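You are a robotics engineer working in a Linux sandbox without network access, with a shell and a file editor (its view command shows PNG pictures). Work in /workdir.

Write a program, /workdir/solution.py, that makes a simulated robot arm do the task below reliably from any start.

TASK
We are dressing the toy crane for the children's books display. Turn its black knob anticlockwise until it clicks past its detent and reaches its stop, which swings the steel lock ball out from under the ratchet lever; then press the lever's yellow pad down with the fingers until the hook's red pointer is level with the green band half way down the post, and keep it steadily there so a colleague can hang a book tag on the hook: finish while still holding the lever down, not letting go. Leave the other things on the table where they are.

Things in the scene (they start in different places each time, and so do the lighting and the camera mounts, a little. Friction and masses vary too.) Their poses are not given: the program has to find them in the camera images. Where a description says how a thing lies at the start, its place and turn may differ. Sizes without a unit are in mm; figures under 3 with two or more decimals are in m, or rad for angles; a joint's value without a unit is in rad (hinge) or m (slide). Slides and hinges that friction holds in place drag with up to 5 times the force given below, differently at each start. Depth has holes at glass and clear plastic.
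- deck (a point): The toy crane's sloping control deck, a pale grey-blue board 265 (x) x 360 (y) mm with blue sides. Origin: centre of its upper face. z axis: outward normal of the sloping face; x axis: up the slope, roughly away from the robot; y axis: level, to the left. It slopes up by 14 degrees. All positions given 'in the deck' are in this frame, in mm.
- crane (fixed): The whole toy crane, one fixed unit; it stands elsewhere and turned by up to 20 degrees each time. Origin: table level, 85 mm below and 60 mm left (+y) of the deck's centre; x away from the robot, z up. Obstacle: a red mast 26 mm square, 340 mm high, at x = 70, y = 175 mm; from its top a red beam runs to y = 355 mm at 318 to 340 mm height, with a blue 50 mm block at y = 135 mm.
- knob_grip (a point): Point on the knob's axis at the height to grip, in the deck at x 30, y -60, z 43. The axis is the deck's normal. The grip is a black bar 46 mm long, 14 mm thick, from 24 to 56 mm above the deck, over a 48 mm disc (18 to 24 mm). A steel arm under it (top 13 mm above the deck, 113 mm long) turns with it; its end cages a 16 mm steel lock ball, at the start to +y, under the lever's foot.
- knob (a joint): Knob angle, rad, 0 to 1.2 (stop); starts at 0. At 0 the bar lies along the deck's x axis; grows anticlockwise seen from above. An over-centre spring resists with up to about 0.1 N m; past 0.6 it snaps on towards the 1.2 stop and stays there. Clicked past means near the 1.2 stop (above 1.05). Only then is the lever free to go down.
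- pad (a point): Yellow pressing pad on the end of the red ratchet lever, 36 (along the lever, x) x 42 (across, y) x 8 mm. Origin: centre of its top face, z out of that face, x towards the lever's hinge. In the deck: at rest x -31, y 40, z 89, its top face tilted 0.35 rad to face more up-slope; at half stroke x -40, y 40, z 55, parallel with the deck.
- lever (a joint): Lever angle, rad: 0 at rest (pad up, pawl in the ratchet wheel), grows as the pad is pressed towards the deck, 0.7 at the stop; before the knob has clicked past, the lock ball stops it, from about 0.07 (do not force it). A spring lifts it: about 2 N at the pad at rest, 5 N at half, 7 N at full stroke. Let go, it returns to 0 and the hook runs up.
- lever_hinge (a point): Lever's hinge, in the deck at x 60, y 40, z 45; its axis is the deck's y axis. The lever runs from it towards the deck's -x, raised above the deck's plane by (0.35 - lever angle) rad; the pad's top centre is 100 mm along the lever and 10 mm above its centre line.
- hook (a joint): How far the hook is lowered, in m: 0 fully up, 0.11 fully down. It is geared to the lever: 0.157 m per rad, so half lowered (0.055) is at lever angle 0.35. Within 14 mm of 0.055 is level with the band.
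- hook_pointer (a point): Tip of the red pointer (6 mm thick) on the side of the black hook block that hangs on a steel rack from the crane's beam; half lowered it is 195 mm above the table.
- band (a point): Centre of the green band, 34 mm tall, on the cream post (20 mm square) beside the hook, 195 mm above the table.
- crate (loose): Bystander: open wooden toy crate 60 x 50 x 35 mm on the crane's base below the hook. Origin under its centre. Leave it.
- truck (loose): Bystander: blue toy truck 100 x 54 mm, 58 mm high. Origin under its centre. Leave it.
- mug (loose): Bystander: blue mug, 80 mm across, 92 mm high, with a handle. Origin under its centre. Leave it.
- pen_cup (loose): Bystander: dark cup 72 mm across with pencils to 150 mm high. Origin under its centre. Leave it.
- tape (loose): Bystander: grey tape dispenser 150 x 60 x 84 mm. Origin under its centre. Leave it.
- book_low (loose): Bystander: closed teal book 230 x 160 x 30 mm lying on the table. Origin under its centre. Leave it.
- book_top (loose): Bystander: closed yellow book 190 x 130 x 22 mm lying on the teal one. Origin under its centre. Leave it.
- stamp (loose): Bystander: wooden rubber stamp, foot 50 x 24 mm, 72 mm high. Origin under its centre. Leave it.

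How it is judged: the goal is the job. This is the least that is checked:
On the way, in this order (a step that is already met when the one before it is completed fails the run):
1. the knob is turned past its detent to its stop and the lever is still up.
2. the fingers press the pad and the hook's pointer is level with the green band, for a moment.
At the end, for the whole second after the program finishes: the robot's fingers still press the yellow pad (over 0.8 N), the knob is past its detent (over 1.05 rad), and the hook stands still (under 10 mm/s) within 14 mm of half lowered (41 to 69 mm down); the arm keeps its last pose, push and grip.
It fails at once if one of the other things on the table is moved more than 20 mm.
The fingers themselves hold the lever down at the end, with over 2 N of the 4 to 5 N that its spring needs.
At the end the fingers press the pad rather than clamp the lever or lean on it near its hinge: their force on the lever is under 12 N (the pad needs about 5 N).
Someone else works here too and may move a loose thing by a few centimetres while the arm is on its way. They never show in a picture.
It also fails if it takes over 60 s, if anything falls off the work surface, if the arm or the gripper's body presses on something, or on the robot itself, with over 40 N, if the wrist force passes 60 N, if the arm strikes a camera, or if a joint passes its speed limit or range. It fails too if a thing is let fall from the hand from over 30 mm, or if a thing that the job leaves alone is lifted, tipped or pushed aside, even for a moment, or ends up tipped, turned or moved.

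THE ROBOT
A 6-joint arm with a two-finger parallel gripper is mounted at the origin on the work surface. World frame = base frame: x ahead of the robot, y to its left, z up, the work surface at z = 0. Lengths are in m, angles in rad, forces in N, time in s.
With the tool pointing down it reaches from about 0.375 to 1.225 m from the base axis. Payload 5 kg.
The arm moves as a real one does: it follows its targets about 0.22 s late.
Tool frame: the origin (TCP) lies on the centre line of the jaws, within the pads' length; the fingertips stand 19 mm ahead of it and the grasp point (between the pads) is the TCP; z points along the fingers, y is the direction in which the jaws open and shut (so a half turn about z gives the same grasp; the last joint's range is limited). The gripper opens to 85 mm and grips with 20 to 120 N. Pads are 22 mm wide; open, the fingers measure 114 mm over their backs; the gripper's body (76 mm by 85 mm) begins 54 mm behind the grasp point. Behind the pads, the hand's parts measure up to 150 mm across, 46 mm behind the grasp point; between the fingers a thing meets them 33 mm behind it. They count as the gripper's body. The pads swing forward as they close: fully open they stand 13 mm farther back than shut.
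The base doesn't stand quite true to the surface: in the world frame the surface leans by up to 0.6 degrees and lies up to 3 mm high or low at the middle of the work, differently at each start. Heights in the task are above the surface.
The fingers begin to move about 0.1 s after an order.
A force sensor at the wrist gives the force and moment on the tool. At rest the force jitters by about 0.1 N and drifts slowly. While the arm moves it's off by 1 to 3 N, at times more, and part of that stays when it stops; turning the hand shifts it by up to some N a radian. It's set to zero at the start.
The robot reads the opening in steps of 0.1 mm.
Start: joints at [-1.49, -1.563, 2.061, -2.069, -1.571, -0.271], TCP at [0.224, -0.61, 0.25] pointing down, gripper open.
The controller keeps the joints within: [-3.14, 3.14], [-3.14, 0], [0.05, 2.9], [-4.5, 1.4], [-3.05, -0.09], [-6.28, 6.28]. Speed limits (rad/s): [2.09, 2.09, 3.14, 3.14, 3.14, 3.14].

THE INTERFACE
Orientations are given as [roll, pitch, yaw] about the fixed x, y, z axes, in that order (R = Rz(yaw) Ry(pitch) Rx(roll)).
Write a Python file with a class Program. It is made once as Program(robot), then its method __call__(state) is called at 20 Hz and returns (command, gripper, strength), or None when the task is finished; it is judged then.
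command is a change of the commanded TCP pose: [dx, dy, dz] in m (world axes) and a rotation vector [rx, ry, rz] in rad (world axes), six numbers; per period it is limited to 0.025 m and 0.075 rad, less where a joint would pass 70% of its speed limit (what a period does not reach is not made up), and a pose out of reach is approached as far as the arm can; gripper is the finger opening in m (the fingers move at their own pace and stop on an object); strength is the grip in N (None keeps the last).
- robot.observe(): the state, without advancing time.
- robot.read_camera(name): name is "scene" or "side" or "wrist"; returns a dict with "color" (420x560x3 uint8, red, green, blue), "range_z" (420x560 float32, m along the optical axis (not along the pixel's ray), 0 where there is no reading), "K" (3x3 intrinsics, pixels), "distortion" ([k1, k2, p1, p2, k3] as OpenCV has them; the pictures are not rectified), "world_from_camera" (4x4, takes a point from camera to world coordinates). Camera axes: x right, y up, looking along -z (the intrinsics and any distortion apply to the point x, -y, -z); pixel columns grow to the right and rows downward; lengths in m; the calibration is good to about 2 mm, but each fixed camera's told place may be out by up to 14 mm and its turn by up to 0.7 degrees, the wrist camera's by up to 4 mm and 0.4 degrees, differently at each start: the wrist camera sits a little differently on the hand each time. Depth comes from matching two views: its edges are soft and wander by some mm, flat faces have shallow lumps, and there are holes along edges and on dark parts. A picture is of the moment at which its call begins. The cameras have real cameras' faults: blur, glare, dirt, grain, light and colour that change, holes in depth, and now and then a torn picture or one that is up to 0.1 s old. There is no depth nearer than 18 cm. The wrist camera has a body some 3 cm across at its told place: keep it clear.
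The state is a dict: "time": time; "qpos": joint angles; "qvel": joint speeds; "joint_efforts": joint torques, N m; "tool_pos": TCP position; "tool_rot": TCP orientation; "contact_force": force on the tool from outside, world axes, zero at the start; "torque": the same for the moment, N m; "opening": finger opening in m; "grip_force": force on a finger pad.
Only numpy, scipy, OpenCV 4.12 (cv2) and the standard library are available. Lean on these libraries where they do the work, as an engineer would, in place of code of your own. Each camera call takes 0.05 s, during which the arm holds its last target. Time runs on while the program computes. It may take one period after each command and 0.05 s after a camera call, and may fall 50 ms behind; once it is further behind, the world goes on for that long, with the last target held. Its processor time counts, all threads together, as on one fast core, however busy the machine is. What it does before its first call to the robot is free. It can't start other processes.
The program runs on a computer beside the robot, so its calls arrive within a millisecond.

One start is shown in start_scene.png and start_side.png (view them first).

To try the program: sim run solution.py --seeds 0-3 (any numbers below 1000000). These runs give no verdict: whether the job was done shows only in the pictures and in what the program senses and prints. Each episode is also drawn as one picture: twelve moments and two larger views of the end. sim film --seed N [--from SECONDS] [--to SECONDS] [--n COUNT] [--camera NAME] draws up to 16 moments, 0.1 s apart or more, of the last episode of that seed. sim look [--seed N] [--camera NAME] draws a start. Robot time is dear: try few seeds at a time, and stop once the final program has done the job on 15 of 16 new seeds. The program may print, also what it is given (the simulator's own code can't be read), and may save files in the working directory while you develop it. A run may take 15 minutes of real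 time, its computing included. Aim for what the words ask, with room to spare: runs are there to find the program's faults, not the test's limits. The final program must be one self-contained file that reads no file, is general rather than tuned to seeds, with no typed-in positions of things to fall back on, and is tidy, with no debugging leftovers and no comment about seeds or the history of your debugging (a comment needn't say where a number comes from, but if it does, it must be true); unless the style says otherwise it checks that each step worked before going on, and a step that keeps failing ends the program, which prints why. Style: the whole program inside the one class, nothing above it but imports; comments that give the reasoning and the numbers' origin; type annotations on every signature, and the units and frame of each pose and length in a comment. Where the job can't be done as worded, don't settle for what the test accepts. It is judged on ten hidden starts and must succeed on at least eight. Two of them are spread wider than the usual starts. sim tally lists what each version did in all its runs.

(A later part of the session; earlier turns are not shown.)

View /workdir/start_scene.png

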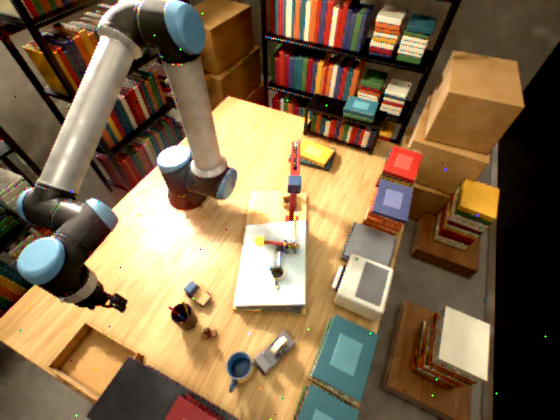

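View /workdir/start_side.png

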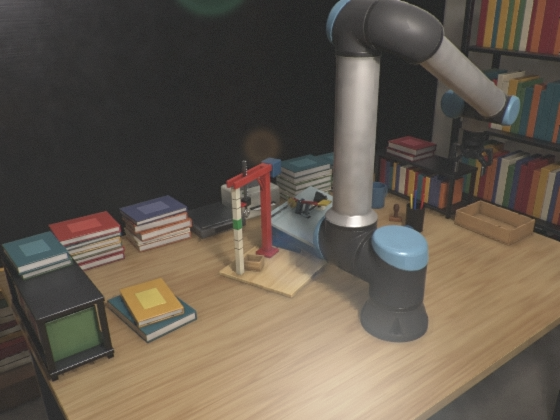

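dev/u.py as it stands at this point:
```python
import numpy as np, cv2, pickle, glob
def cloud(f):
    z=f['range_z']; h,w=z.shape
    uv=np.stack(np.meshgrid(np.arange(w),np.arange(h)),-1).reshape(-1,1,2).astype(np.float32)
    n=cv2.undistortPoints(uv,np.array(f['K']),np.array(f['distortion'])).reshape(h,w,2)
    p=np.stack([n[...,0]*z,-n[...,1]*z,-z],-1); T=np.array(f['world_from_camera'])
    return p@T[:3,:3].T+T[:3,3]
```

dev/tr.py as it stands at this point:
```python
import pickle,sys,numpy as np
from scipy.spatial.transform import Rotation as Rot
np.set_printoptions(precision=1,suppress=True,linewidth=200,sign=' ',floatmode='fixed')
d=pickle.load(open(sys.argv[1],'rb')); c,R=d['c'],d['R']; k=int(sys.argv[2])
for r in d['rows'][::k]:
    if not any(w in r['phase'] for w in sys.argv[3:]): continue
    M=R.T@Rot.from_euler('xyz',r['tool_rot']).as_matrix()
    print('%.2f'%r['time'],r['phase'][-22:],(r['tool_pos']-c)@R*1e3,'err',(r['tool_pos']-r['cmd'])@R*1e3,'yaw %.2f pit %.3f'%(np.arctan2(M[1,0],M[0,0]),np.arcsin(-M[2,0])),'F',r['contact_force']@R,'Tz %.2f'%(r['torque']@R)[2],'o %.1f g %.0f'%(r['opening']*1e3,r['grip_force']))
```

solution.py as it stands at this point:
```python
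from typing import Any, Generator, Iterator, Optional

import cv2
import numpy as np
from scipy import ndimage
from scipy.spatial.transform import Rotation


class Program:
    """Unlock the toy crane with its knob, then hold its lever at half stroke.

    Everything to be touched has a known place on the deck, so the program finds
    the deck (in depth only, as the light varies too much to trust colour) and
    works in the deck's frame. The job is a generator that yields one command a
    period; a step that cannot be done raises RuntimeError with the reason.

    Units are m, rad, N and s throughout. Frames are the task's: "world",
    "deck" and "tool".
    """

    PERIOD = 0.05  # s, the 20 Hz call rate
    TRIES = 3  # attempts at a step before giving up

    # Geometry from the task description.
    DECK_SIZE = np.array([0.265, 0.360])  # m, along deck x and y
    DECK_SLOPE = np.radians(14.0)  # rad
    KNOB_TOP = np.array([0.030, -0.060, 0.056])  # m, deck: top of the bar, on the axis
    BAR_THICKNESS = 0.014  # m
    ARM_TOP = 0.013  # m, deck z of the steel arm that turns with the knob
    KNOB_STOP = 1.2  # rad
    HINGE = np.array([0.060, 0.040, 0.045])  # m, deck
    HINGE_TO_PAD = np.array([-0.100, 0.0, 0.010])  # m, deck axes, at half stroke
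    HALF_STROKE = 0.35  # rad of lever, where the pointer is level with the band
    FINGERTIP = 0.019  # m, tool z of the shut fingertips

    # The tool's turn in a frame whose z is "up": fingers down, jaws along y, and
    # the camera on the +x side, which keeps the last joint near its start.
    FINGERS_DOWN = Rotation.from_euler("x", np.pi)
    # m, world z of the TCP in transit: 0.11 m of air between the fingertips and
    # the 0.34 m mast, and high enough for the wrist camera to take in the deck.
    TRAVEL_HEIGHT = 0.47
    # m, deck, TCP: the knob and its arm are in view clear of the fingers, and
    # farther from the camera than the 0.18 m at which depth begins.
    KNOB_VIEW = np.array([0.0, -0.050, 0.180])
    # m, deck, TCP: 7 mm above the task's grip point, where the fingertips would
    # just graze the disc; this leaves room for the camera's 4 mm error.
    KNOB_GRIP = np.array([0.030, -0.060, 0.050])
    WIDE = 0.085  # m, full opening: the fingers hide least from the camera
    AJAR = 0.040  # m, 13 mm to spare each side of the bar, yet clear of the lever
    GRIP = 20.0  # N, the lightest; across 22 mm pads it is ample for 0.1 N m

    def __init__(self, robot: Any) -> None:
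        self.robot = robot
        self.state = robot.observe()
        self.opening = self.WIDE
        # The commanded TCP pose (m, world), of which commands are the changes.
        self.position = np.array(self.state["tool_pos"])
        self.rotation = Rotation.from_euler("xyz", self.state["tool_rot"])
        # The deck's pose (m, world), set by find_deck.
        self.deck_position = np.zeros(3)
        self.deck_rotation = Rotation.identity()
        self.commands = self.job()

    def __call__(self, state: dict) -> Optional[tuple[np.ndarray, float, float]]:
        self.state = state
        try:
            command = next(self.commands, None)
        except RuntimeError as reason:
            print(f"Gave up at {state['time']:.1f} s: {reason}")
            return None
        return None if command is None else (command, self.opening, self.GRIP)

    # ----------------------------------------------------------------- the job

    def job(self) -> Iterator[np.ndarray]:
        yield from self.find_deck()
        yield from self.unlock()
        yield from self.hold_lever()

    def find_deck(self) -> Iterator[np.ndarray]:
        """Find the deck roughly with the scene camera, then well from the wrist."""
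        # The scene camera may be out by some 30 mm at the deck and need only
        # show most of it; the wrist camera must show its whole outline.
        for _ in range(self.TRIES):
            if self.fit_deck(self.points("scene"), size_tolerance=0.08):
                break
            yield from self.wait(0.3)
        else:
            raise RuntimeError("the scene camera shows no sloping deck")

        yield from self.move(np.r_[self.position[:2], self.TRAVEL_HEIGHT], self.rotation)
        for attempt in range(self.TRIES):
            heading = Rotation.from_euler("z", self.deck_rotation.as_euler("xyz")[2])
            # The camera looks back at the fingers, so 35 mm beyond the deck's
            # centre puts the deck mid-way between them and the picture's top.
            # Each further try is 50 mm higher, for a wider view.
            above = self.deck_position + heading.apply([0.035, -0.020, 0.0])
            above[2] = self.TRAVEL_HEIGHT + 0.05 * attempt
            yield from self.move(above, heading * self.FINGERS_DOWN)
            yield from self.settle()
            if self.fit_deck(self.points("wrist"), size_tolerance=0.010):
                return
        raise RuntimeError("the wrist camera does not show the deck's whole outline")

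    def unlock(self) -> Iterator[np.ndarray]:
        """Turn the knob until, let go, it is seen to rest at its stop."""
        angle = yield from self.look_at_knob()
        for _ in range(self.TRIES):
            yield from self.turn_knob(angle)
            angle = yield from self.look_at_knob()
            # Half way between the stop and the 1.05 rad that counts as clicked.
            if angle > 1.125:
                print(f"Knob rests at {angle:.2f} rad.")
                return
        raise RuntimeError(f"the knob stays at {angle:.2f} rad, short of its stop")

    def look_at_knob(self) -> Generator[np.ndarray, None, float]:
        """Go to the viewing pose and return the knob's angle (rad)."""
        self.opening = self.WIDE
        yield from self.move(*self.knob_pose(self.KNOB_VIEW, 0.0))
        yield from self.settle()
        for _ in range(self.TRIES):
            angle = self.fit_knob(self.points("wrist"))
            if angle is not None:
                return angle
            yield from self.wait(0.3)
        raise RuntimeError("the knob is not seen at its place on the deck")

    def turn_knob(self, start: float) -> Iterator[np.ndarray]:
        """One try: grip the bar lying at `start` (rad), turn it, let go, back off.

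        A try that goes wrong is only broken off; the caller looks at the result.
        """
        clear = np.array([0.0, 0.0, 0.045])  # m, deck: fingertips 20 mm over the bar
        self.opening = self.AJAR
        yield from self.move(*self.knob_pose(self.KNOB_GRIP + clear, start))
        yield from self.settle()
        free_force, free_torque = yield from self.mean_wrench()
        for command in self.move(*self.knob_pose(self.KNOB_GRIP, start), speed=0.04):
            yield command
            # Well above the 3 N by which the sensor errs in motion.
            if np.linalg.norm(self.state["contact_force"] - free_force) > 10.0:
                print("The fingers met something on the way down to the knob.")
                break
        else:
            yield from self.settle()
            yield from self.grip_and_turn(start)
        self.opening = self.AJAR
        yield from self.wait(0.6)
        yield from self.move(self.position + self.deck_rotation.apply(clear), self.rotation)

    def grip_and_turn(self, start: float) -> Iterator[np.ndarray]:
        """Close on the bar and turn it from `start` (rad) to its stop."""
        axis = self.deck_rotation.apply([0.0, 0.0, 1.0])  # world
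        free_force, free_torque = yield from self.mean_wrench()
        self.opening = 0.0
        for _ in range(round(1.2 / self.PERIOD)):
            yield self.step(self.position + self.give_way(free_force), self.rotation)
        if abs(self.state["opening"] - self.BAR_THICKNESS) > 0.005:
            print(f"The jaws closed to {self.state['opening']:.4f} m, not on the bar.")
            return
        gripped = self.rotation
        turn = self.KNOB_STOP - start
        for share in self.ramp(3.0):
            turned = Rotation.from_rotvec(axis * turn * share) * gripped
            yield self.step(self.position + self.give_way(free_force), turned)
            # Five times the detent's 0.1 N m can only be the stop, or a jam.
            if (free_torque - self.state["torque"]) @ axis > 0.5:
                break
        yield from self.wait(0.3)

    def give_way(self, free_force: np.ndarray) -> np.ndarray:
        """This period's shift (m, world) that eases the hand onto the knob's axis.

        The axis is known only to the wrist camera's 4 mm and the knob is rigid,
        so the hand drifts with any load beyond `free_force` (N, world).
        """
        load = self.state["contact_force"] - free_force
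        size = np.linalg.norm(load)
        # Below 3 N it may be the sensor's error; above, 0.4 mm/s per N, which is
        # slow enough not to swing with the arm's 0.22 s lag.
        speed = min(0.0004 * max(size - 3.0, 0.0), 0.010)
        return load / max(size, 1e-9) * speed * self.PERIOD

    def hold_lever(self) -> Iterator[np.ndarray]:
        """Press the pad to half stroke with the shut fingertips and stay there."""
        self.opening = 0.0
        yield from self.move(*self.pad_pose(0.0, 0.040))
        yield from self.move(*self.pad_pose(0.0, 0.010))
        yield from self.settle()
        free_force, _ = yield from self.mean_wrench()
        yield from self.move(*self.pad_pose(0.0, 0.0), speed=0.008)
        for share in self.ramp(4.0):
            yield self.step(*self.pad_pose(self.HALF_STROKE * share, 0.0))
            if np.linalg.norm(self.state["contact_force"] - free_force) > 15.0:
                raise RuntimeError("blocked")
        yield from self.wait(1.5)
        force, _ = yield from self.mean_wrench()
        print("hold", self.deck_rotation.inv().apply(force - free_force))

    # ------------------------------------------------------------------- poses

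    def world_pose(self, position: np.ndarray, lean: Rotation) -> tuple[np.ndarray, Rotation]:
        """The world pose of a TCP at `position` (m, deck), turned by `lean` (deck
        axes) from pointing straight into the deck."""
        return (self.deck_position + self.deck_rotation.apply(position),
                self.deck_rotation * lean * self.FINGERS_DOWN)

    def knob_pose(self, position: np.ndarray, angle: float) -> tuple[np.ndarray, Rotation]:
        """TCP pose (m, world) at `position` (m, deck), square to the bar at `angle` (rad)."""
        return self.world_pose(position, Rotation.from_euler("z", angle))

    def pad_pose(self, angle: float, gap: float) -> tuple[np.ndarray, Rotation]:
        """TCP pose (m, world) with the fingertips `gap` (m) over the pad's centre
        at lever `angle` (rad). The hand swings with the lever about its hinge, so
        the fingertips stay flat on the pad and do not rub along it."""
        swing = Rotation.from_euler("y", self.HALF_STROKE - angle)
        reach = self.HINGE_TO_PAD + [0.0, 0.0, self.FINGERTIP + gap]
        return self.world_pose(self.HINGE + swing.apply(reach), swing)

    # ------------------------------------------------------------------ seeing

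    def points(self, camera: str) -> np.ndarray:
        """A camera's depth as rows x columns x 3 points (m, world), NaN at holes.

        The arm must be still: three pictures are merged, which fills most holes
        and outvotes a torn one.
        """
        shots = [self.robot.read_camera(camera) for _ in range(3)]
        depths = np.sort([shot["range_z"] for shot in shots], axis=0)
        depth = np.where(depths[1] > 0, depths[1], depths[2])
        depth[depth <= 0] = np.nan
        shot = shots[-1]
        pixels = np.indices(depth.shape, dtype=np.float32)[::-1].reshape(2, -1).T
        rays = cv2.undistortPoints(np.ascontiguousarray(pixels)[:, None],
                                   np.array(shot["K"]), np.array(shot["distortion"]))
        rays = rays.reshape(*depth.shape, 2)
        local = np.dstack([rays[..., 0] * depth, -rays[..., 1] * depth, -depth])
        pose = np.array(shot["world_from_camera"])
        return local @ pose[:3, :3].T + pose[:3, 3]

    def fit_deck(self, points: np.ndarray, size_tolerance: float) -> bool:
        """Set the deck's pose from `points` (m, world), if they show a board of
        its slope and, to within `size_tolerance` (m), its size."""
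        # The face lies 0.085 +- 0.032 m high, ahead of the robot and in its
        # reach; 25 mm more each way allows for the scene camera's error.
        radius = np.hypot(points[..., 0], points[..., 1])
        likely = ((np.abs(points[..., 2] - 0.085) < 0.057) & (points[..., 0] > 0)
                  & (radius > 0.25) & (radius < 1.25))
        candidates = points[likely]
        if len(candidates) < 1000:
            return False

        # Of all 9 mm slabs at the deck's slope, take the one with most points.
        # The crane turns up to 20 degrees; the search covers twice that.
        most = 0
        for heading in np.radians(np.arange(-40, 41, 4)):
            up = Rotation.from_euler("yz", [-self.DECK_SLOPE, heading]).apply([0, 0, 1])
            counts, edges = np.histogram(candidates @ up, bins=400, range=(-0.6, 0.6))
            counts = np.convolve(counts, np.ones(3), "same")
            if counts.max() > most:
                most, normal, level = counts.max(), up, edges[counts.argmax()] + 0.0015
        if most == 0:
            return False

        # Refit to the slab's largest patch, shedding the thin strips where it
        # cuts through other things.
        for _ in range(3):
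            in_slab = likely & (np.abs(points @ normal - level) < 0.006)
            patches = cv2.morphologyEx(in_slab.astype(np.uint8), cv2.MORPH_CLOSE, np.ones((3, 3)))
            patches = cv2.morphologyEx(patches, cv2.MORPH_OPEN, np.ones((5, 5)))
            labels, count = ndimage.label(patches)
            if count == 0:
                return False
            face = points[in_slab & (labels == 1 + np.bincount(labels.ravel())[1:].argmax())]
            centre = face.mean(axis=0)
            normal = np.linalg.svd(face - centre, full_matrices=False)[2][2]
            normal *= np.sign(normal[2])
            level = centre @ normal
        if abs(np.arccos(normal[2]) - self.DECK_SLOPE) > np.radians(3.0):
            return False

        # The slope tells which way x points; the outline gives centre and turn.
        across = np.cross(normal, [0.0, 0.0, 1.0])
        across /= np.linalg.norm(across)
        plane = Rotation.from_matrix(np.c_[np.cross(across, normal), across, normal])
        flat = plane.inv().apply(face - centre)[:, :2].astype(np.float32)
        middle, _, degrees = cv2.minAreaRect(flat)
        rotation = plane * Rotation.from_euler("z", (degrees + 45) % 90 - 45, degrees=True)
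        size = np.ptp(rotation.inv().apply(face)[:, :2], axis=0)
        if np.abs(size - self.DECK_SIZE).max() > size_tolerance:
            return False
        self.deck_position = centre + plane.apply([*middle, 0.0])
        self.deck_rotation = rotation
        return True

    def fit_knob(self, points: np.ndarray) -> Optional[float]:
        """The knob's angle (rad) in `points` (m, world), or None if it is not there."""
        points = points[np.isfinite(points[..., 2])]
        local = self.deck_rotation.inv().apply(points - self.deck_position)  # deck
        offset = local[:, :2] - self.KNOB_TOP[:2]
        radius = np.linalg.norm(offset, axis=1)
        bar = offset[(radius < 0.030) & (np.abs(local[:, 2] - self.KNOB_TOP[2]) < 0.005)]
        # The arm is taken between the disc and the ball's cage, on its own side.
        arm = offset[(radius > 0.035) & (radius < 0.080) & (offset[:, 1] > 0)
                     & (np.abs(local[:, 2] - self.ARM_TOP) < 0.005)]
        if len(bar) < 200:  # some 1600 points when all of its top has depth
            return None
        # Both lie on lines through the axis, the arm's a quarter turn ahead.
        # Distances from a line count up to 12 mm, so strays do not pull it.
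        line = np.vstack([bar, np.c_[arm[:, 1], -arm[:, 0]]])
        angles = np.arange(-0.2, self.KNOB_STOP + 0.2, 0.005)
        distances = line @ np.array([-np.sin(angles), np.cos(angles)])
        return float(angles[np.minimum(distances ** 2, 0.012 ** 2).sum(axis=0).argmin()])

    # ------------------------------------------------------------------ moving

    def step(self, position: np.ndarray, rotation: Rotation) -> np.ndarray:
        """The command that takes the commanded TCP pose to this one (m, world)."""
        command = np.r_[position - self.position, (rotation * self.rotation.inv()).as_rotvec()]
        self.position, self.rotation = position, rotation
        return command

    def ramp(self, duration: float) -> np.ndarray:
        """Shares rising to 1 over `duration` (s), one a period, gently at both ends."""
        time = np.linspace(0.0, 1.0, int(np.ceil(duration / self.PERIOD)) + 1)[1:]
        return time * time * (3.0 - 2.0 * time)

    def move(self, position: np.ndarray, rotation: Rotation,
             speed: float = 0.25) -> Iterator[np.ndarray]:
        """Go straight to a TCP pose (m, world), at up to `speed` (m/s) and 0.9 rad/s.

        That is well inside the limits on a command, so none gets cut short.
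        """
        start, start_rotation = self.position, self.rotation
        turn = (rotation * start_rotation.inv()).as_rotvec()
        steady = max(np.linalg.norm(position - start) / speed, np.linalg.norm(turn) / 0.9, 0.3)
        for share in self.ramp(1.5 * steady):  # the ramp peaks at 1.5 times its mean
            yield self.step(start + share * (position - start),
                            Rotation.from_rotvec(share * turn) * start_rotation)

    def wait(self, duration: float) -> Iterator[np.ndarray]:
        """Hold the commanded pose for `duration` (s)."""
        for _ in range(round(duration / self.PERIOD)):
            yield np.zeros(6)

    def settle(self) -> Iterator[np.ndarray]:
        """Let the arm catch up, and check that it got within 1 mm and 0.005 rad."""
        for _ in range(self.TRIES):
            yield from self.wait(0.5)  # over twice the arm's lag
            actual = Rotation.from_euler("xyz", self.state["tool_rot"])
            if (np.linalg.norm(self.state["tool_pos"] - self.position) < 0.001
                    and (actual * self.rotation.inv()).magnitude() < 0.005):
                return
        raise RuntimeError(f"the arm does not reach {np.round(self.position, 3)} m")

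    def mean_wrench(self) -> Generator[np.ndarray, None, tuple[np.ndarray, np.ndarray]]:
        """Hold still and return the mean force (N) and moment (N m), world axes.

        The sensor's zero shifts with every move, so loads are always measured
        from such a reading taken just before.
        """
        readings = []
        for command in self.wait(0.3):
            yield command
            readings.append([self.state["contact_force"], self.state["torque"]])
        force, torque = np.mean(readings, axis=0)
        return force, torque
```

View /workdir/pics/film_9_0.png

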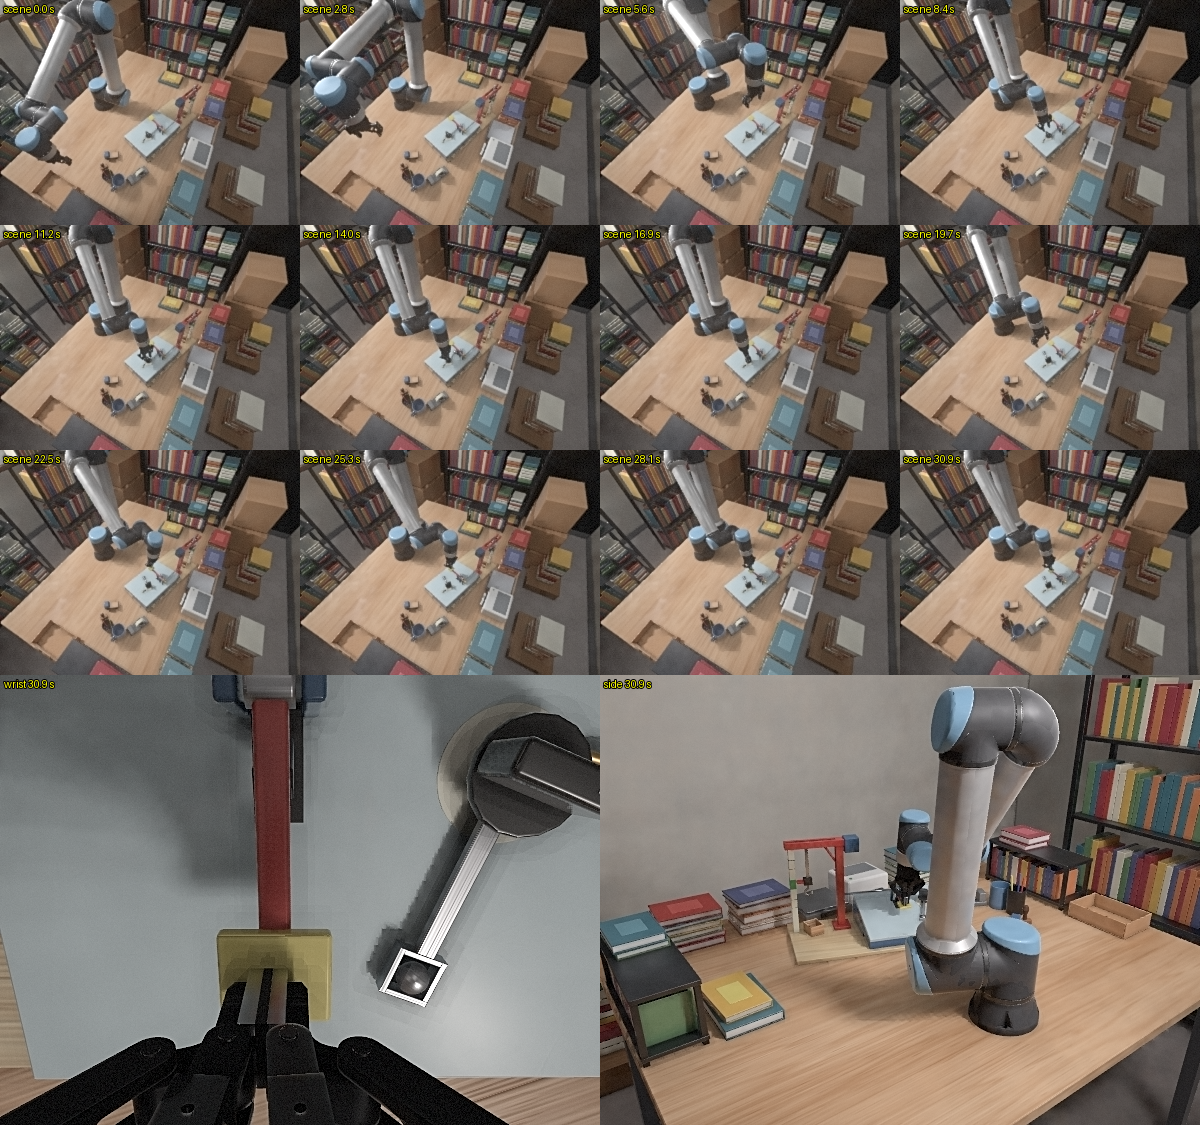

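```bash
cd /workdir; python3 - <<'E'
s=open('solution.py').read()
def between(a,b,new):
    global s
    i=s.index(a); j=s.index(b,i); s=s[:i]+new+s[j:]
def rep(a,b):
    global s
    assert s.count(a)==1,a
    s=s.replace(a,b)
rep('''    BAR_THICKNESS = 0.014  # m
''','')
between('    WIDE = ','    def __init__','''    WIDE = 0.085  # m, full opening: the fingers hide least from the camera
    AJAR = 0.040  # m, 13 mm to spare each side of the 14 mm bar, yet clear of the lever
    # m. The jaws hold the bar like a loose spanner: arm and knob are both stiff,
    # so a clamp slightly off the axis would load them with tens of newtons. With
    # 3 mm of play each side, the 22 mm pads let the bar trail by at most 0.25 rad,
    # so they drive it well past the 0.6 rad detent and its spring does the rest.
    SPANNER = 0.020
    GRIP = 40.0  # N, four times the knob's 0.1 N m on a pad's edge 11 mm from the axis

''')
between('    def job(','    # ------------------------------------------------------------------- poses','''    def job(self) -> Iterator[np.ndarray]:
        yield from self.find_deck()
        for _ in range(self.TRIES):
            yield from self.unlock()
            if (yield from self.hold_lever()):
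                return
            self.opening = 0.0
            yield from self.back_off(0.070)  # lets the lever rise through its 34 mm
        raise RuntimeError("the lever could not be held at half stroke")

    def find_deck(self) -> Iterator[np.ndarray]:
        """Find the deck roughly with the scene camera, then well from the wrist."""
        # The scene camera need only show most of the deck, to aim the wrist's.
        for _ in range(self.TRIES):
            rough = self.fit_deck(self.points("scene"), size_tolerance=0.08)
            if rough is not None:
                break
            yield from self.wait(0.3)
        else:
            raise RuntimeError("the scene camera shows no sloping deck")
        yield from self.move(np.r_[self.position[:2], self.TRAVEL_HEIGHT], self.rotation)

        # The wrist camera's mounting error turns with the hand, so its sideways
        # part cancels in the mean of two opposite views. Just short of a half
        # turn, the hand is sure to come back the way it went.
        first = yield from self.view_deck(*rough, np.radians(-175.0))
        second = yield from self.view_deck(*first, 0.0)
        # Each may be out by 4 mm, and by as much again from 0.4 degrees at 0.5 m.
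        if np.linalg.norm(first[0] - second[0]) > 0.025:
            raise RuntimeError("the wrist camera's two views of the deck disagree")
        self.deck_position = (first[0] + second[0]) / 2
        self.deck_rotation = Rotation.concatenate([first[1], second[1]]).mean()

    def view_deck(self, position: np.ndarray, rotation: Rotation,
                  turn: float) -> Generator[np.ndarray, None, tuple[np.ndarray, Rotation]]:
        """Measure the deck's pose (m, world) from over where it is thought to be,
        with the hand turned by `turn` (rad) from the deck's heading."""
        heading = Rotation.from_euler("z", rotation.as_euler("xyz")[2] + turn)
        # The camera looks back at the fingers; this offset (m, in the heading's
        # axes) puts the deck mid-way between them and the top of the picture.
        above = position + heading.apply([0.035, 0.0, 0.0])
        for attempt in range(self.TRIES):
            # Each further try is 50 mm higher, for a wider view.
            height = self.TRAVEL_HEIGHT + 0.05 * attempt
            yield from self.move(np.r_[above[:2], height], heading * self.FINGERS_DOWN)
            yield from self.settle()
            pose = self.fit_deck(self.points("wrist"), size_tolerance=0.008)
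            if pose is not None:
                return pose
        raise RuntimeError("the wrist camera does not show the deck's whole outline")

    def unlock(self) -> Iterator[np.ndarray]:
        """Turn the knob until, let go, it is seen to rest at its stop."""
        for turns in range(self.TRIES + 1):
            angle = yield from self.look_at_knob()
            # Half way between the stop and the 1.05 rad that counts as clicked.
            if angle > 1.125:
                print(f"The knob rests at {angle:.2f} rad.")
                return
            if turns < self.TRIES:
                yield from self.turn_knob(max(angle, 0.0))
        raise RuntimeError(f"the knob stays at {angle:.2f} rad, short of its stop")

    def look_at_knob(self) -> Generator[np.ndarray, None, float]:
        """Go to the viewing pose and return the knob's angle (rad)."""
        self.opening = self.WIDE
        yield from self.move(*self.knob_pose(self.KNOB_VIEW, 0.0))
        yield from self.settle()
        for _ in range(self.TRIES):
            angle = self.fit_knob(self.points("wrist"))
            if angle is not None:
                return angle
            yield from self.wait(0.3)
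        raise RuntimeError("the knob is not seen at its place on the deck")

    def turn_knob(self, start: float) -> Iterator[np.ndarray]:
        """One try: straddle the bar lying at `start` (rad), turn it, back off.

        A try that goes wrong is only broken off; the caller looks at the result.
        """
        clearance = 0.045  # m, deck z: puts the fingertips 20 mm over the bar
        self.opening = self.AJAR
        yield from self.move(*self.knob_pose(self.KNOB_GRIP + [0.0, 0.0, clearance], start))
        yield from self.settle()
        # 10 N is well above the 3 N by which the sensor errs in motion.
        descent = self.move(*self.knob_pose(self.KNOB_GRIP, start), speed=0.04)
        if (yield from self.guarded(descent, 10.0, "coming down to the knob")):
            yield from self.settle()
            self.opening = self.SPANNER
            yield from self.wait(0.4)
            # 30 N leaves room for 10 N on a pad's edge, and for the sensor's
            # zero shifting by some N as the hand turns.
            turn = self.move(*self.knob_pose(self.KNOB_GRIP, self.KNOB_STOP), turn_speed=0.6)
            if (yield from self.guarded(turn, 30.0, "turning the knob")):
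                yield from self.settle()
        self.opening = self.AJAR
        yield from self.wait(0.4)
        yield from self.back_off(clearance)

    def hold_lever(self) -> Generator[np.ndarray, None, bool]:
        """Press the pad to half stroke with the shut fingertips and stay there.

        Starts from the viewing pose, and returns whether the lever is held.
        """
        self.opening = 0.0
        # The sensor's zero depends on the hand's turn, and the hand is now turned
        # as it will be at half stroke: this is the zero for the final check.
        free_force = yield from self.mean_force()
        yield from self.move(*self.pad_pose(0.0, 0.040))
        gap = yield from self.touch_pad()
        if gap is None:
            print("The fingers did not feel the pad.")
            return False

        # A free lever needs 5 N; more than the 12 N allowed means it is blocked.
        stroke = (self.step(*self.pad_pose(self.HALF_STROKE * share, gap))
                  for share in self.ramp(4.0))
        if not (yield from self.guarded(stroke, 12.0, "pressing the lever")):
            return False
        yield from self.settle()
        force = yield from self.mean_force()
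        push = self.deck_rotation.inv().apply(force - free_force)[2]
        # The spring should push back with 4 to 5 N; allow for the sensor's drift.
        if not 2.5 < push < 9.0:
            print(f"The pad pushes back with {push:.1f} N, which is not its spring.")
            return False
        print(f"Holding the lever at half stroke with {push:.1f} N.")
        return True

    def touch_pad(self) -> Generator[np.ndarray, None, Optional[float]]:
        """Feel for the resting pad; return how far (m, along its normal) it stands
        above where the camera put it, or None if it is not felt.

        The two views do not cancel the camera's error in height, and every mm of
        that would be 1.6 mm at the hook.
        """
        reach = 0.009  # m, searched each way: twice the camera's error
        nominal, rotation = self.pad_pose(0.0, 0.0)
        normal = -rotation.apply([0.0, 0.0, 1.0])  # world
        yield from self.move(*self.pad_pose(0.0, reach))
        yield from self.settle()
        free_force = yield from self.mean_force()
        felt = []  # the gaps (m) at which the present unbroken push was felt
        # At 5 mm/s the sensor is quiet enough to show the spring's 2 N preload.
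        for gap in np.arange(reach, -reach - 0.003, -0.005 * self.PERIOD):
            yield self.step(*self.pad_pose(0.0, gap))
            if (self.state["contact_force"] - free_force) @ normal > 1.2:
                felt.append(float((self.state["tool_pos"] - nominal) @ normal))
            else:
                felt.clear()
            if len(felt) == 5:  # a quarter of a second: not a flicker of noise
                yield from self.move(*self.pad_pose(0.0, felt[0]))
                return felt[0]
        return None

''')
rep('''    def fit_deck(self, points: np.ndarray, size_tolerance: float) -> bool:
        """Set the deck's pose from `points` (m, world), if they show a board of
        its slope and, to within `size_tolerance` (m), its size."""''','''    def fit_deck(self, points: np.ndarray,
                 size_tolerance: float) -> Optional[tuple[np.ndarray, Rotation]]:
        """The deck's pose (m, world) in `points` (m, world), or None if they show
        no board of its slope and, to within `size_tolerance` (m), its size."""''')
i=s.index('    def fit_deck'); j=s.index('    def fit_knob')
s=s[:i]+s[i:j].replace('return False','return None')+s[j:]
rep('''        self.deck_position = centre + plane.apply([*middle, 0.0])
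        self.deck_rotation = rotation
        return True
''','''        return centre + plane.apply([*middle, 0.0]), rotation
''')
between('    def move(','    def wait(','''    def move(self, position: np.ndarray, rotation: Rotation,
             speed: float = 0.3, turn_speed: float = 1.2) -> Iterator[np.ndarray]:
        """Go straight to a TCP pose (m, world), at up to `speed` (m/s) and
        `turn_speed` (rad/s). The defaults are inside the limits on a command
        (0.5 m/s, 1.5 rad/s), so that none gets cut short."""
        start, start_rotation = self.position, self.rotation
        turn = (rotation * start_rotation.inv()).as_rotvec()
        steady = max(np.linalg.norm(position - start) / speed,
                     np.linalg.norm(turn) / turn_speed, 0.3)
        for share in self.ramp(1.5 * steady):  # the ramp peaks at 1.5 times its mean
            yield self.step(start + share * (position - start),
                            Rotation.from_rotvec(share * turn) * start_rotation)

    def back_off(self, distance: float) -> Iterator[np.ndarray]:
        """Lift the hand by `distance` (m) along the deck's normal."""
        lift = self.deck_rotation.apply([0.0, 0.0, distance])
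        yield from self.move(self.position + lift, self.rotation, speed=0.1)

    def guarded(self, commands: Iterator[np.ndarray], limit: float,
                doing: str) -> Generator[np.ndarray, None, bool]:
        """Run `commands`; break off and return False if the force changes by `limit` (N)."""
        before = np.array(self.state["contact_force"])
        for command in commands:
            yield command
            if np.linalg.norm(self.state["contact_force"] - before) > limit:
                print(f"Over {limit:.0f} N while {doing}.")
                # The target runs ahead of the arm: take it back to where the arm is.
                yield self.step(np.array(self.state["tool_pos"]), self.rotation)
                return False
        return True

''')
s=s[:s.index('    def mean_wrench')]+'''    def mean_force(self) -> Generator[np.ndarray, None, np.ndarray]:
        """Hold still and return the mean force on the tool (N, world)."""
        readings = []
        for command in self.wait(0.3):
            yield command
            readings.append(self.state["contact_force"])
        return np.mean(readings, axis=0)
'''
rep('''                return
            self.opening = 0.0
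''','''                return
''')
rep("mm of\n        that would be 1.6 mm at the hook" if False else "that would be 1.6 mm at the hook.","that would be 1.6 mm at the hook (0.157 m of hook per 0.1 m of lever).")
open('solution.py','w').write(s)
w=open('dev/wrap.txt').read()
w=w.replace("print('deck',r,s.deck_position.round(4),s.deck_rotation.as_euler('xyz',degrees=True).round(1))","print('deck',r and (r[0].round(4),r[1].as_euler('xyz',degrees=True).round(1)))")
w=w.replace("    def __call__","    def touch_pad(s):\n        r=yield from super().touch_pad(); print('touch',r); return r\n    def __call__")
open('dev/wrap.txt','w').write(w)
E
rm dev/log_*; cat solution.py dev/wrap.txt > dev/w.py; sim run dev/w.py --seeds 0-3
```

```text
seed 0: ran (32.95 s)
  peaks (forces smoothed over 0.04 s; joint_speed as a share of its limit): {'wrist_N': 7.69, 'joint_speed': 0.52}
  printed:
    deck (array([ 0.5432, -0.1064,  0.1003]), array([  0.7, -13.1, -19.7]))
    deck (array([ 0.5536, -0.1071,  0.0885]), array([  0. , -14.1, -19.7]))
    deck (array([ 0.5465, -0.1019,  0.0883]), array([  0.7, -13.7, -20. ]))
    knob 0.0400000000000002 t 11.0
    knob 1.2100000000000013 t 21.3
    The knob rests at 1.21 rad.
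    touch -0.0016350514902813656
    Holding the lever at half stroke with 5.6 N.
    log 550_-104
seed 1: ran (32.6 s)
  peaks (forces smoothed over 0.04 s; joint_speed as a share of its limit): {'wrist_N': 7.08, 'joint_speed': 0.41}
  printed:
    deck (array([ 0.5141, -0.0912,  0.081 ]), array([  0.7, -14.1,  20.6]))
    deck (array([ 0.5163, -0.0951,  0.0843]), array([  0.1, -13.8,  21.3]))
    deck (array([ 0.5063, -0.0907,  0.0842]), array([  0.3, -13.4,  21. ]))
    knob 0.0350000000000002 t 10.95
    knob 1.1600000000000013 t 21.25
    The knob rests at 1.16 rad.
    touch -0.00011803303716992573
    Holding the lever at half stroke with 5.0 N.
    log 511_-92
seed 2: ran (33.3 s)
  peaks (forces smoothed over 0.04 s; joint_speed as a share of its limit): {'wrist_N': 7.92, 'joint_speed': 0.42}
  printed:
    deck (array([0.5479, 0.0008, 0.0854]), array([  1.3, -14.3,   8.6]))
    deck (array([ 0.5579, -0.0066,  0.0853]), array([  0.6, -14.3,   8.3]))
    deck (array([ 0.5497, -0.0111,  0.0849]), array([  0.2, -14.1,   8.3]))
    knob 0.045000000000000207 t 11.45
    knob 1.2200000000000013 t 21.75
    The knob rests at 1.22 rad.
    touch -0.001114352280759797
    Holding the lever at half stroke with 5.5 N.
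    log 553_-8
seed 3: ran (33.15 s)
  peaks (forces smoothed over 0.04 s; joint_speed as a share of its limit): {'wrist_N': 8.14, 'joint_speed': 0.44}
  printed:
    deck (array([ 0.5811, -0.159 ,  0.0769]), array([ -0.3, -14.6,  13.8]))
    deck (array([ 0.5846, -0.1616,  0.0858]), array([ -0.1, -14.9,  13.2]))
    deck (array([ 0.5805, -0.159 ,  0.0857]), array([  0.2, -14.4,  13.1]))
    knob 0.020000000000000184 t 10.85
    knob 1.1800000000000013 t 21.25
    The knob rests at 1.18 rad.
    touch -0.00289471343349771
    Holding the lever at half stroke with 5.7 N.
    log 582_-160
seed 0 drawn, picture: /workdir/pics/film_13_0.png
seed 1 drawn, picture: /workdir/pics/film_13_1.png
seed 2 drawn, picture: /workdir/pics/film_13_2.png
seed 3 drawn, picture: /workdir/pics/film_13_3.png
4 run
```

```bash
cd /workdir/dev; cat > side.py <<'E'
from u import *
import sys
from scipy.spatial.transform import Rotation as Rot
tiles=[]
for p in sorted(glob.glob('log_*.pkl')):
    d=pickle.load(open(p,'rb')); f=d['side'][0]; c,R=d['c'],d['R']
    img=np.median([g['color'] for g in d['side']],0).astype(np.uint8)
    H=Rot.from_euler('z',Rot.from_matrix(R).as_euler('xyz')[2])
    w=np.r_[c[:2],0]+H.apply([0.07,0.06+0.33,0.195]); T=f['world_from_camera']; q=(w-T[:3,3])@T[:3,:3]
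    u=f['K']@[q[0],-q[1],-q[2]]; u=(u[:2]/u[2]).astype(int)
    t=cv2.resize(img[u[1]-28:u[1]+28,u[0]-28:u[0]+28,::-1],None,fx=7,fy=7,interpolation=cv2.INTER_CUBIC)
    t=np.clip(t*(230/np.percentile(t,99)),0,255).astype(np.uint8)
    cv2.putText(t,p,(4,16),0,0.5,(0,255,255)); tiles.append(t)
while len(tiles)%4: tiles.append(tiles[0]*0)
cv2.imwrite('a.png',np.vstack([np.hstack(tiles[i:i+4]) for i in range(0,len(tiles),4)]))
E
python3 side.py; python3 tr.py log_582_-160.pkl 3 turn_knob/guarded touch
```

View /workdir/dev/a.png

```text
12.00 lock/turn_knob/guarded [ 29.8 -59.9  95.3] err [-0.2  0.1  0.4] yaw 0.02 pit 0.000 F [-1.5  0.5  0.0] Tz 0.00 o 40.0 g 0
12.15 lock/turn_knob/guarded [ 30.0 -60.0  95.1] err [-0.0 -0.0  1.8] yaw 0.02 pit -0.000 F [-1.8  0.4  0.3] Tz -0.01 o 40.0 g 0
12.30 lock/turn_knob/guarded [ 30.0 -60.0  94.3] err [-0.0 -0.0  4.2] yaw 0.02 pit -0.000 F [-2.0  0.5  0.5] Tz 0.00 o 40.0 g 0
12.45 lock/turn_knob/guarded [ 30.0 -60.0  92.3] err [ 0.0 -0.0  6.6] yaw 0.02 pit -0.000 F [-1.6  0.1  0.1] Tz -0.01 o 40.0 g 0
12.60 lock/turn_knob/guarded [ 30.0 -60.0  88.8] err [-0.0 -0.0  8.5] yaw 0.02 pit -0.000 F [-1.7  0.4  0.4] Tz 0.01 o 40.0 g 0
12.75 lock/turn_knob/guarded [ 30.0 -60.0  84.2] err [-0.0 -0.0  9.7] yaw 0.02 pit 0.000 F [-1.7 -0.2  0.1] Tz 0.00 o 40.0 g 0
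12.90 lock/turn_knob/guarded [ 30.0 -60.0  78.8] err [ 0.0 -0.0 10.2] yaw 0.02 pit -0.000 F [-1.1  0.7 -0.2] Tz -0.00 o 40.0 g 0
13.05 lock/turn_knob/guarded [ 30.0 -60.0  73.0] err [  0.0   0.0  10.2] yaw 0.02 pit -0.000 F [-1.6  0.2  0.2] Tz 0.00 o 40.0 g 0
13.20 lock/turn_knob/guarded [ 30.0 -60.0  67.2] err [-0.0 -0.0  9.4] yaw 0.02 pit 0.000 F [-2.1  0.6  0.2] Tz -0.00 o 40.0 g 0
13.35 lock/turn_knob/guarded [ 30.0 -60.0  61.8] err [-0.0 -0.0  8.1] yaw 0.02 pit -0.000 F [-1.7 -0.1  1.3] Tz -0.01 o 40.0 g 0
13.50 lock/turn_knob/guarded [ 30.0 -60.0  57.0] err [-0.0 -0.0  6.0] yaw 0.02 pit 0.000 F [-1.2  0.9 -0.3] Tz 0.01 o 40.0 g 0
13.65 lock/turn_knob/guarded [ 30.0 -60.0  53.3] err [-0.0  0.0  3.3] yaw 0.02 pit 0.000 F [-1.3  0.4 -0.4] Tz -0.01 o 40.0 g 0
14.70 lock/turn_knob/guarded [ 30.0 -60.0  50.0] err [-0.0 -0.0  0.0] yaw 0.02 pit -0.000 F [-1.8  0.5  0.3] Tz 0.00 o 20.0 g 0
14.85 lock/turn_knob/guarded [ 30.0 -60.0  50.0] err [-0.0 -0.0  0.0] yaw 0.02 pit 0.000 F [-2.1  0.3  0.4] Tz 0.00 o 20.0 g 0
15.00 lock/turn_knob/guarded [ 30.0 -60.0  50.0] err [-0.0  0.0 -0.0] yaw 0.04 pit 0.000 F [-2.0  0.5  0.1] Tz 0.00 o 20.0 g 0
15.15 lock/turn_knob/guarded [ 30.0 -60.0  50.0] err [-0.0  0.0 -0.0] yaw 0.07 pit 0.000 F [-1.3  0.6  0.8] Tz -0.00 o 20.0 g 0
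15.30 lock/turn_knob/guarded [ 30.0 -60.0  50.0] err [-0.0  0.0 -0.0] yaw 0.11 pit 0.000 F [-2.2 -0.2  0.4] Tz 0.01 o 20.0 g 0
15.45 lock/turn_knob/guarded [ 30.0 -60.0  50.0] err [-0.0  0.0 -0.0] yaw 0.16 pit -0.000 F [-2.4  0.5  0.7] Tz 0.00 o 20.0 g 0
15.60 lock/turn_knob/guarded [ 30.1 -59.8  50.0] err [ 0.1  0.2 -0.0] yaw 0.22 pit -0.000 F [ 1.6  5.4  0.1] Tz -0.07 o 20.0 g 2
15.75 lock/turn_knob/guarded [ 30.2 -59.6  50.0] err [ 0.2  0.4 -0.0] yaw 0.30 pit -0.001 F [ 1.9  6.0  1.7] Tz -0.12 o 20.0 g 3
15.90 lock/turn_knob/guarded [ 30.2 -59.6  50.0] err [ 0.2  0.4 -0.0] yaw 0.37 pit -0.001 F [ 1.2  6.8  1.6] Tz -0.12 o 20.0 g 3
16.05 lock/turn_knob/guarded [ 30.2 -59.6  50.0] err [ 0.2  0.4 -0.0] yaw 0.46 pit -0.001 F [ 0.4  6.4  1.4] Tz -0.10 o 20.0 g 3
16.20 lock/turn_knob/guarded [ 30.2 -59.6  50.0] err [ 0.2  0.4 -0.0] yaw 0.54 pit -0.001 F [ 1.1  5.8  1.8] Tz -0.09 o 20.0 g 2
16.35 lock/turn_knob/guarded [ 30.1 -59.7  49.9] err [ 0.1  0.3 -0.1] yaw 0.63 pit -0.001 F [-0.6  4.3  0.9] Tz -0.06 o 20.0 g 2
16.50 lock/turn_knob/guarded [ 30.0 -59.7  49.9] err [-0.0  0.3 -0.1] yaw 0.72 pit -0.000 F [-1.9  3.0  0.9] Tz -0.05 o 20.0 g 1
16.65 lock/turn_knob/guarded [ 30.0 -59.8  49.9] err [-0.0  0.2 -0.1] yaw 0.80 pit -0.000 F [-2.4  1.2  0.7] Tz -0.03 o 20.0 g 1
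16.80 lock/turn_knob/guarded [ 30.0 -59.9  50.0] err [-0.0  0.1 -0.0] yaw 0.88 pit -0.000 F [-2.1 -0.1 -0.8] Tz 0.02 o 20.0 g 0
16.95 lock/turn_knob/guarded [ 30.0 -60.0  50.0] err [-0.0  0.0 -0.0] yaw 0.96 pit -0.000 F [-2.5  0.2  0.7] Tz 0.01 o 20.0 g 0
17.10 lock/turn_knob/guarded [ 30.0 -60.0  50.0] err [-0.0  0.0  0.0] yaw 1.03 pit 0.000 F [-2.0 -0.2  0.4] Tz 0.03 o 20.0 g 0
17.25 lock/turn_knob/guarded [ 30.0 -60.0  50.0] err [-0.0 -0.0  0.0] yaw 1.09 pit 0.000 F [-2.7 -1.3 -0.5] Tz 0.01 o 20.0 g 0
17.40 lock/turn_knob/guarded [ 30.0 -60.0  50.0] err [-0.0  0.0  0.0] yaw 1.13 pit 0.000 F [-2.8 -1.0 -0.5] Tz 0.00 o 20.0 g 0
17.55 lock/turn_knob/guarded [ 30.0 -60.0  50.0] err [-0.0 -0.0  0.0] yaw 1.17 pit 0.000 F [-2.8 -1.0  0.1] Tz 0.02 o 20.0 g 0
22.20 uch_pad/touch_pad/move [ -5.9   5.4 156.9] err [  4.8 -34.6  13.8] yaw -0.00 pit 0.214 F [-1.5  1.3 -1.0] Tz -0.01 o 0.0 g 0
22.35 uch_pad/touch_pad/move [ -8.8  29.6 147.3] err [  5.9 -10.4  15.4] yaw -0.00 pit 0.308 F [-2.0  3.8  0.9] Tz -0.05 o 0.0 g 0
22.50 uch_pad/touch_pad/move [-11.6  37.5 139.7] err [ 8.0 -2.5 21.0] yaw 0.00 pit 0.339 F [-1.7  0.7  1.5] Tz -0.01 o 0.0 g 0
22.65 /touch_pad/settle/wait [-16.0  39.3 128.1] err [ 4.9 -0.7 13.1] yaw 0.00 pit 0.347 F [-0.6  0.5  1.7] Tz -0.02 o 0.0 g 0
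22.80 /touch_pad/settle/wait [-19.6  40.0 118.9] err [ 1.4 -0.0  3.9] yaw 0.00 pit 0.350 F [-1.9 -0.1 -0.1] Tz 0.01 o 0.0 g 0
22.95 /touch_pad/settle/wait [-20.6  40.0 115.9] err [ 0.3 -0.0  0.9] yaw -0.00 pit 0.350 F [-1.5  0.2  0.9] Tz -0.02 o 0.0 g 0
23.10 /touch_pad/settle/wait [-20.9  40.0 115.2] err [ 0.0  0.0  0.2] yaw 0.00 pit 0.350 F [-1.7  0.6  0.4] Tz -0.00 o 0.0 g 0
23.25 d/touch_pad/mean_force [-20.9  40.0 115.1] err [ 0.0 -0.0  0.1] yaw -0.00 pit 0.350 F [-1.5  0.5  0.3] Tz 0.01 o 0.0 g 0
23.40 d/touch_pad/mean_force [-20.9  40.0 115.0] err [-0.0  0.0  0.0] yaw -0.00 pit 0.350 F [-1.3  0.4  0.2] Tz -0.01 o 0.0 g 0
23.55 er/touch_pad/touch_pad [-20.9  40.0 115.0] err [ 0.2  0.0  0.5] yaw -0.00 pit 0.350 F [-1.1  0.5  0.3] Tz 0.01 o 0.0 g 0
23.70 er/touch_pad/touch_pad [-21.0  40.0 114.8] err [ 0.4 -0.0  1.0] yaw -0.00 pit 0.350 F [-1.5  0.5  0.5] Tz -0.00 o 0.0 g 0
23.85 er/touch_pad/touch_pad [-21.2  40.0 114.3] err [ 0.4 -0.0  1.2] yaw -0.00 pit 0.350 F [-1.5  0.6  0.3] Tz -0.00 o 0.0 g 0
24.00 er/touch_pad/touch_pad [-21.4  40.0 113.6] err [ 0.4  0.0  1.2] yaw -0.00 pit 0.350 F [-1.4  0.5  0.3] Tz -0.01 o 0.0 g 0
24.15 er/touch_pad/touch_pad [-21.6  40.0 113.0] err [ 0.5  0.0  1.3] yaw -0.00 pit 0.350 F [-1.7  0.5  0.3] Tz -0.01 o 0.0 g 0
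24.30 er/touch_pad/touch_pad [-21.9  40.0 112.2] err [ 0.4  0.0  1.2] yaw 0.00 pit 0.350 F [-1.7  0.6  0.6] Tz -0.01 o 0.0 g 0
24.45 er/touch_pad/touch_pad [-22.2  40.0 111.6] err [ 0.5 -0.0  1.3] yaw -0.00 pit 0.350 F [-1.7  0.2  0.5] Tz -0.02 o 0.0 g 0
24.60 er/touch_pad/touch_pad [-22.4  40.0 110.8] err [ 0.4  0.0  1.2] yaw 0.00 pit 0.350 F [-1.4  0.4  0.7] Tz -0.00 o 0.0 g 0
24.75 er/touch_pad/touch_pad [-22.7  40.0 110.1] err [ 0.4  0.0  1.2] yaw 0.00 pit 0.350 F [-1.5  0.3  0.5] Tz -0.01 o 0.0 g 0
24.90 er/touch_pad/touch_pad [-23.0  40.0 109.4] err [ 0.4  0.0  1.2] yaw -0.00 pit 0.350 F [-1.5  0.5  0.5] Tz -0.00 o 0.0 g 0
25.05 er/touch_pad/touch_pad [-23.2  40.0 108.7] err [ 0.4 -0.0  1.3] yaw -0.00 pit 0.350 F [-1.4  0.8  0.4] Tz 0.00 o 0.0 g 0
25.20 er/touch_pad/touch_pad [-23.5  40.0 108.0] err [ 0.4  0.0  1.2] yaw -0.00 pit 0.350 F [-1.6  0.7  0.6] Tz 0.01 o 0.0 g 0
25.35 er/touch_pad/touch_pad [-23.7  40.0 107.3] err [ 0.4  0.0  1.2] yaw 0.00 pit 0.350 F [-1.5  0.4  0.3] Tz 0.02 o 0.0 g 0
25.50 er/touch_pad/touch_pad [-24.0  40.0 106.6] err [ 0.5 -0.0  1.3] yaw 0.00 pit 0.350 F [-1.8  0.3  0.4] Tz -0.01 o 0.0 g 0
25.65 er/touch_pad/touch_pad [-24.3  40.0 105.9] err [ 0.4  0.0  1.2] yaw 0.00 pit 0.350 F [-1.4  0.4  0.5] Tz -0.01 o 0.0 g 0
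25.80 er/touch_pad/touch_pad [-24.5  40.0 105.2] err [ 0.4  0.0  1.2] yaw -0.00 pit 0.350 F [-1.4  0.6  0.6] Tz 0.01 o 0.0 g 0
25.95 er/touch_pad/touch_pad [-24.8  40.0 104.5] err [ 0.4  0.0  1.2] yaw 0.00 pit 0.350 F [-1.6  0.3  0.2] Tz 0.00 o 0.0 g 0
26.10 er/touch_pad/touch_pad [-25.0  40.0 103.8] err [ 0.5 -0.0  1.3] yaw 0.00 pit 0.350 F [-2.0  1.3  2.7] Tz -0.06 o 0.0 g 1
26.25 er/touch_pad/touch_pad [-25.3  40.0 103.1] err [ 0.4 -0.0  1.3] yaw -0.00 pit 0.350 F [-2.7  1.3  3.6] Tz -0.08 o 0.0 g 1
26.40 uch_pad/touch_pad/move [-25.6  40.0 102.4] err [-0.1  0.0  0.1] yaw -0.00 pit 0.350 F [-3.3  1.1  3.9] Tz -0.06 o 0.0 g 1
26.55 uch_pad/touch_pad/move [-25.7  40.0 102.2] err [-0.5 -0.0 -1.1] yaw -0.00 pit 0.350 F [-3.3  0.9  3.5] Tz -0.04 o -0.0 g 1
26.70 uch_pad/touch_pad/move [-25.5  40.0 102.7] err [-0.5  0.0 -1.1] yaw -0.00 pit 0.350 F [-2.6  1.5  3.2] Tz -0.09 o -0.0 g 1
```

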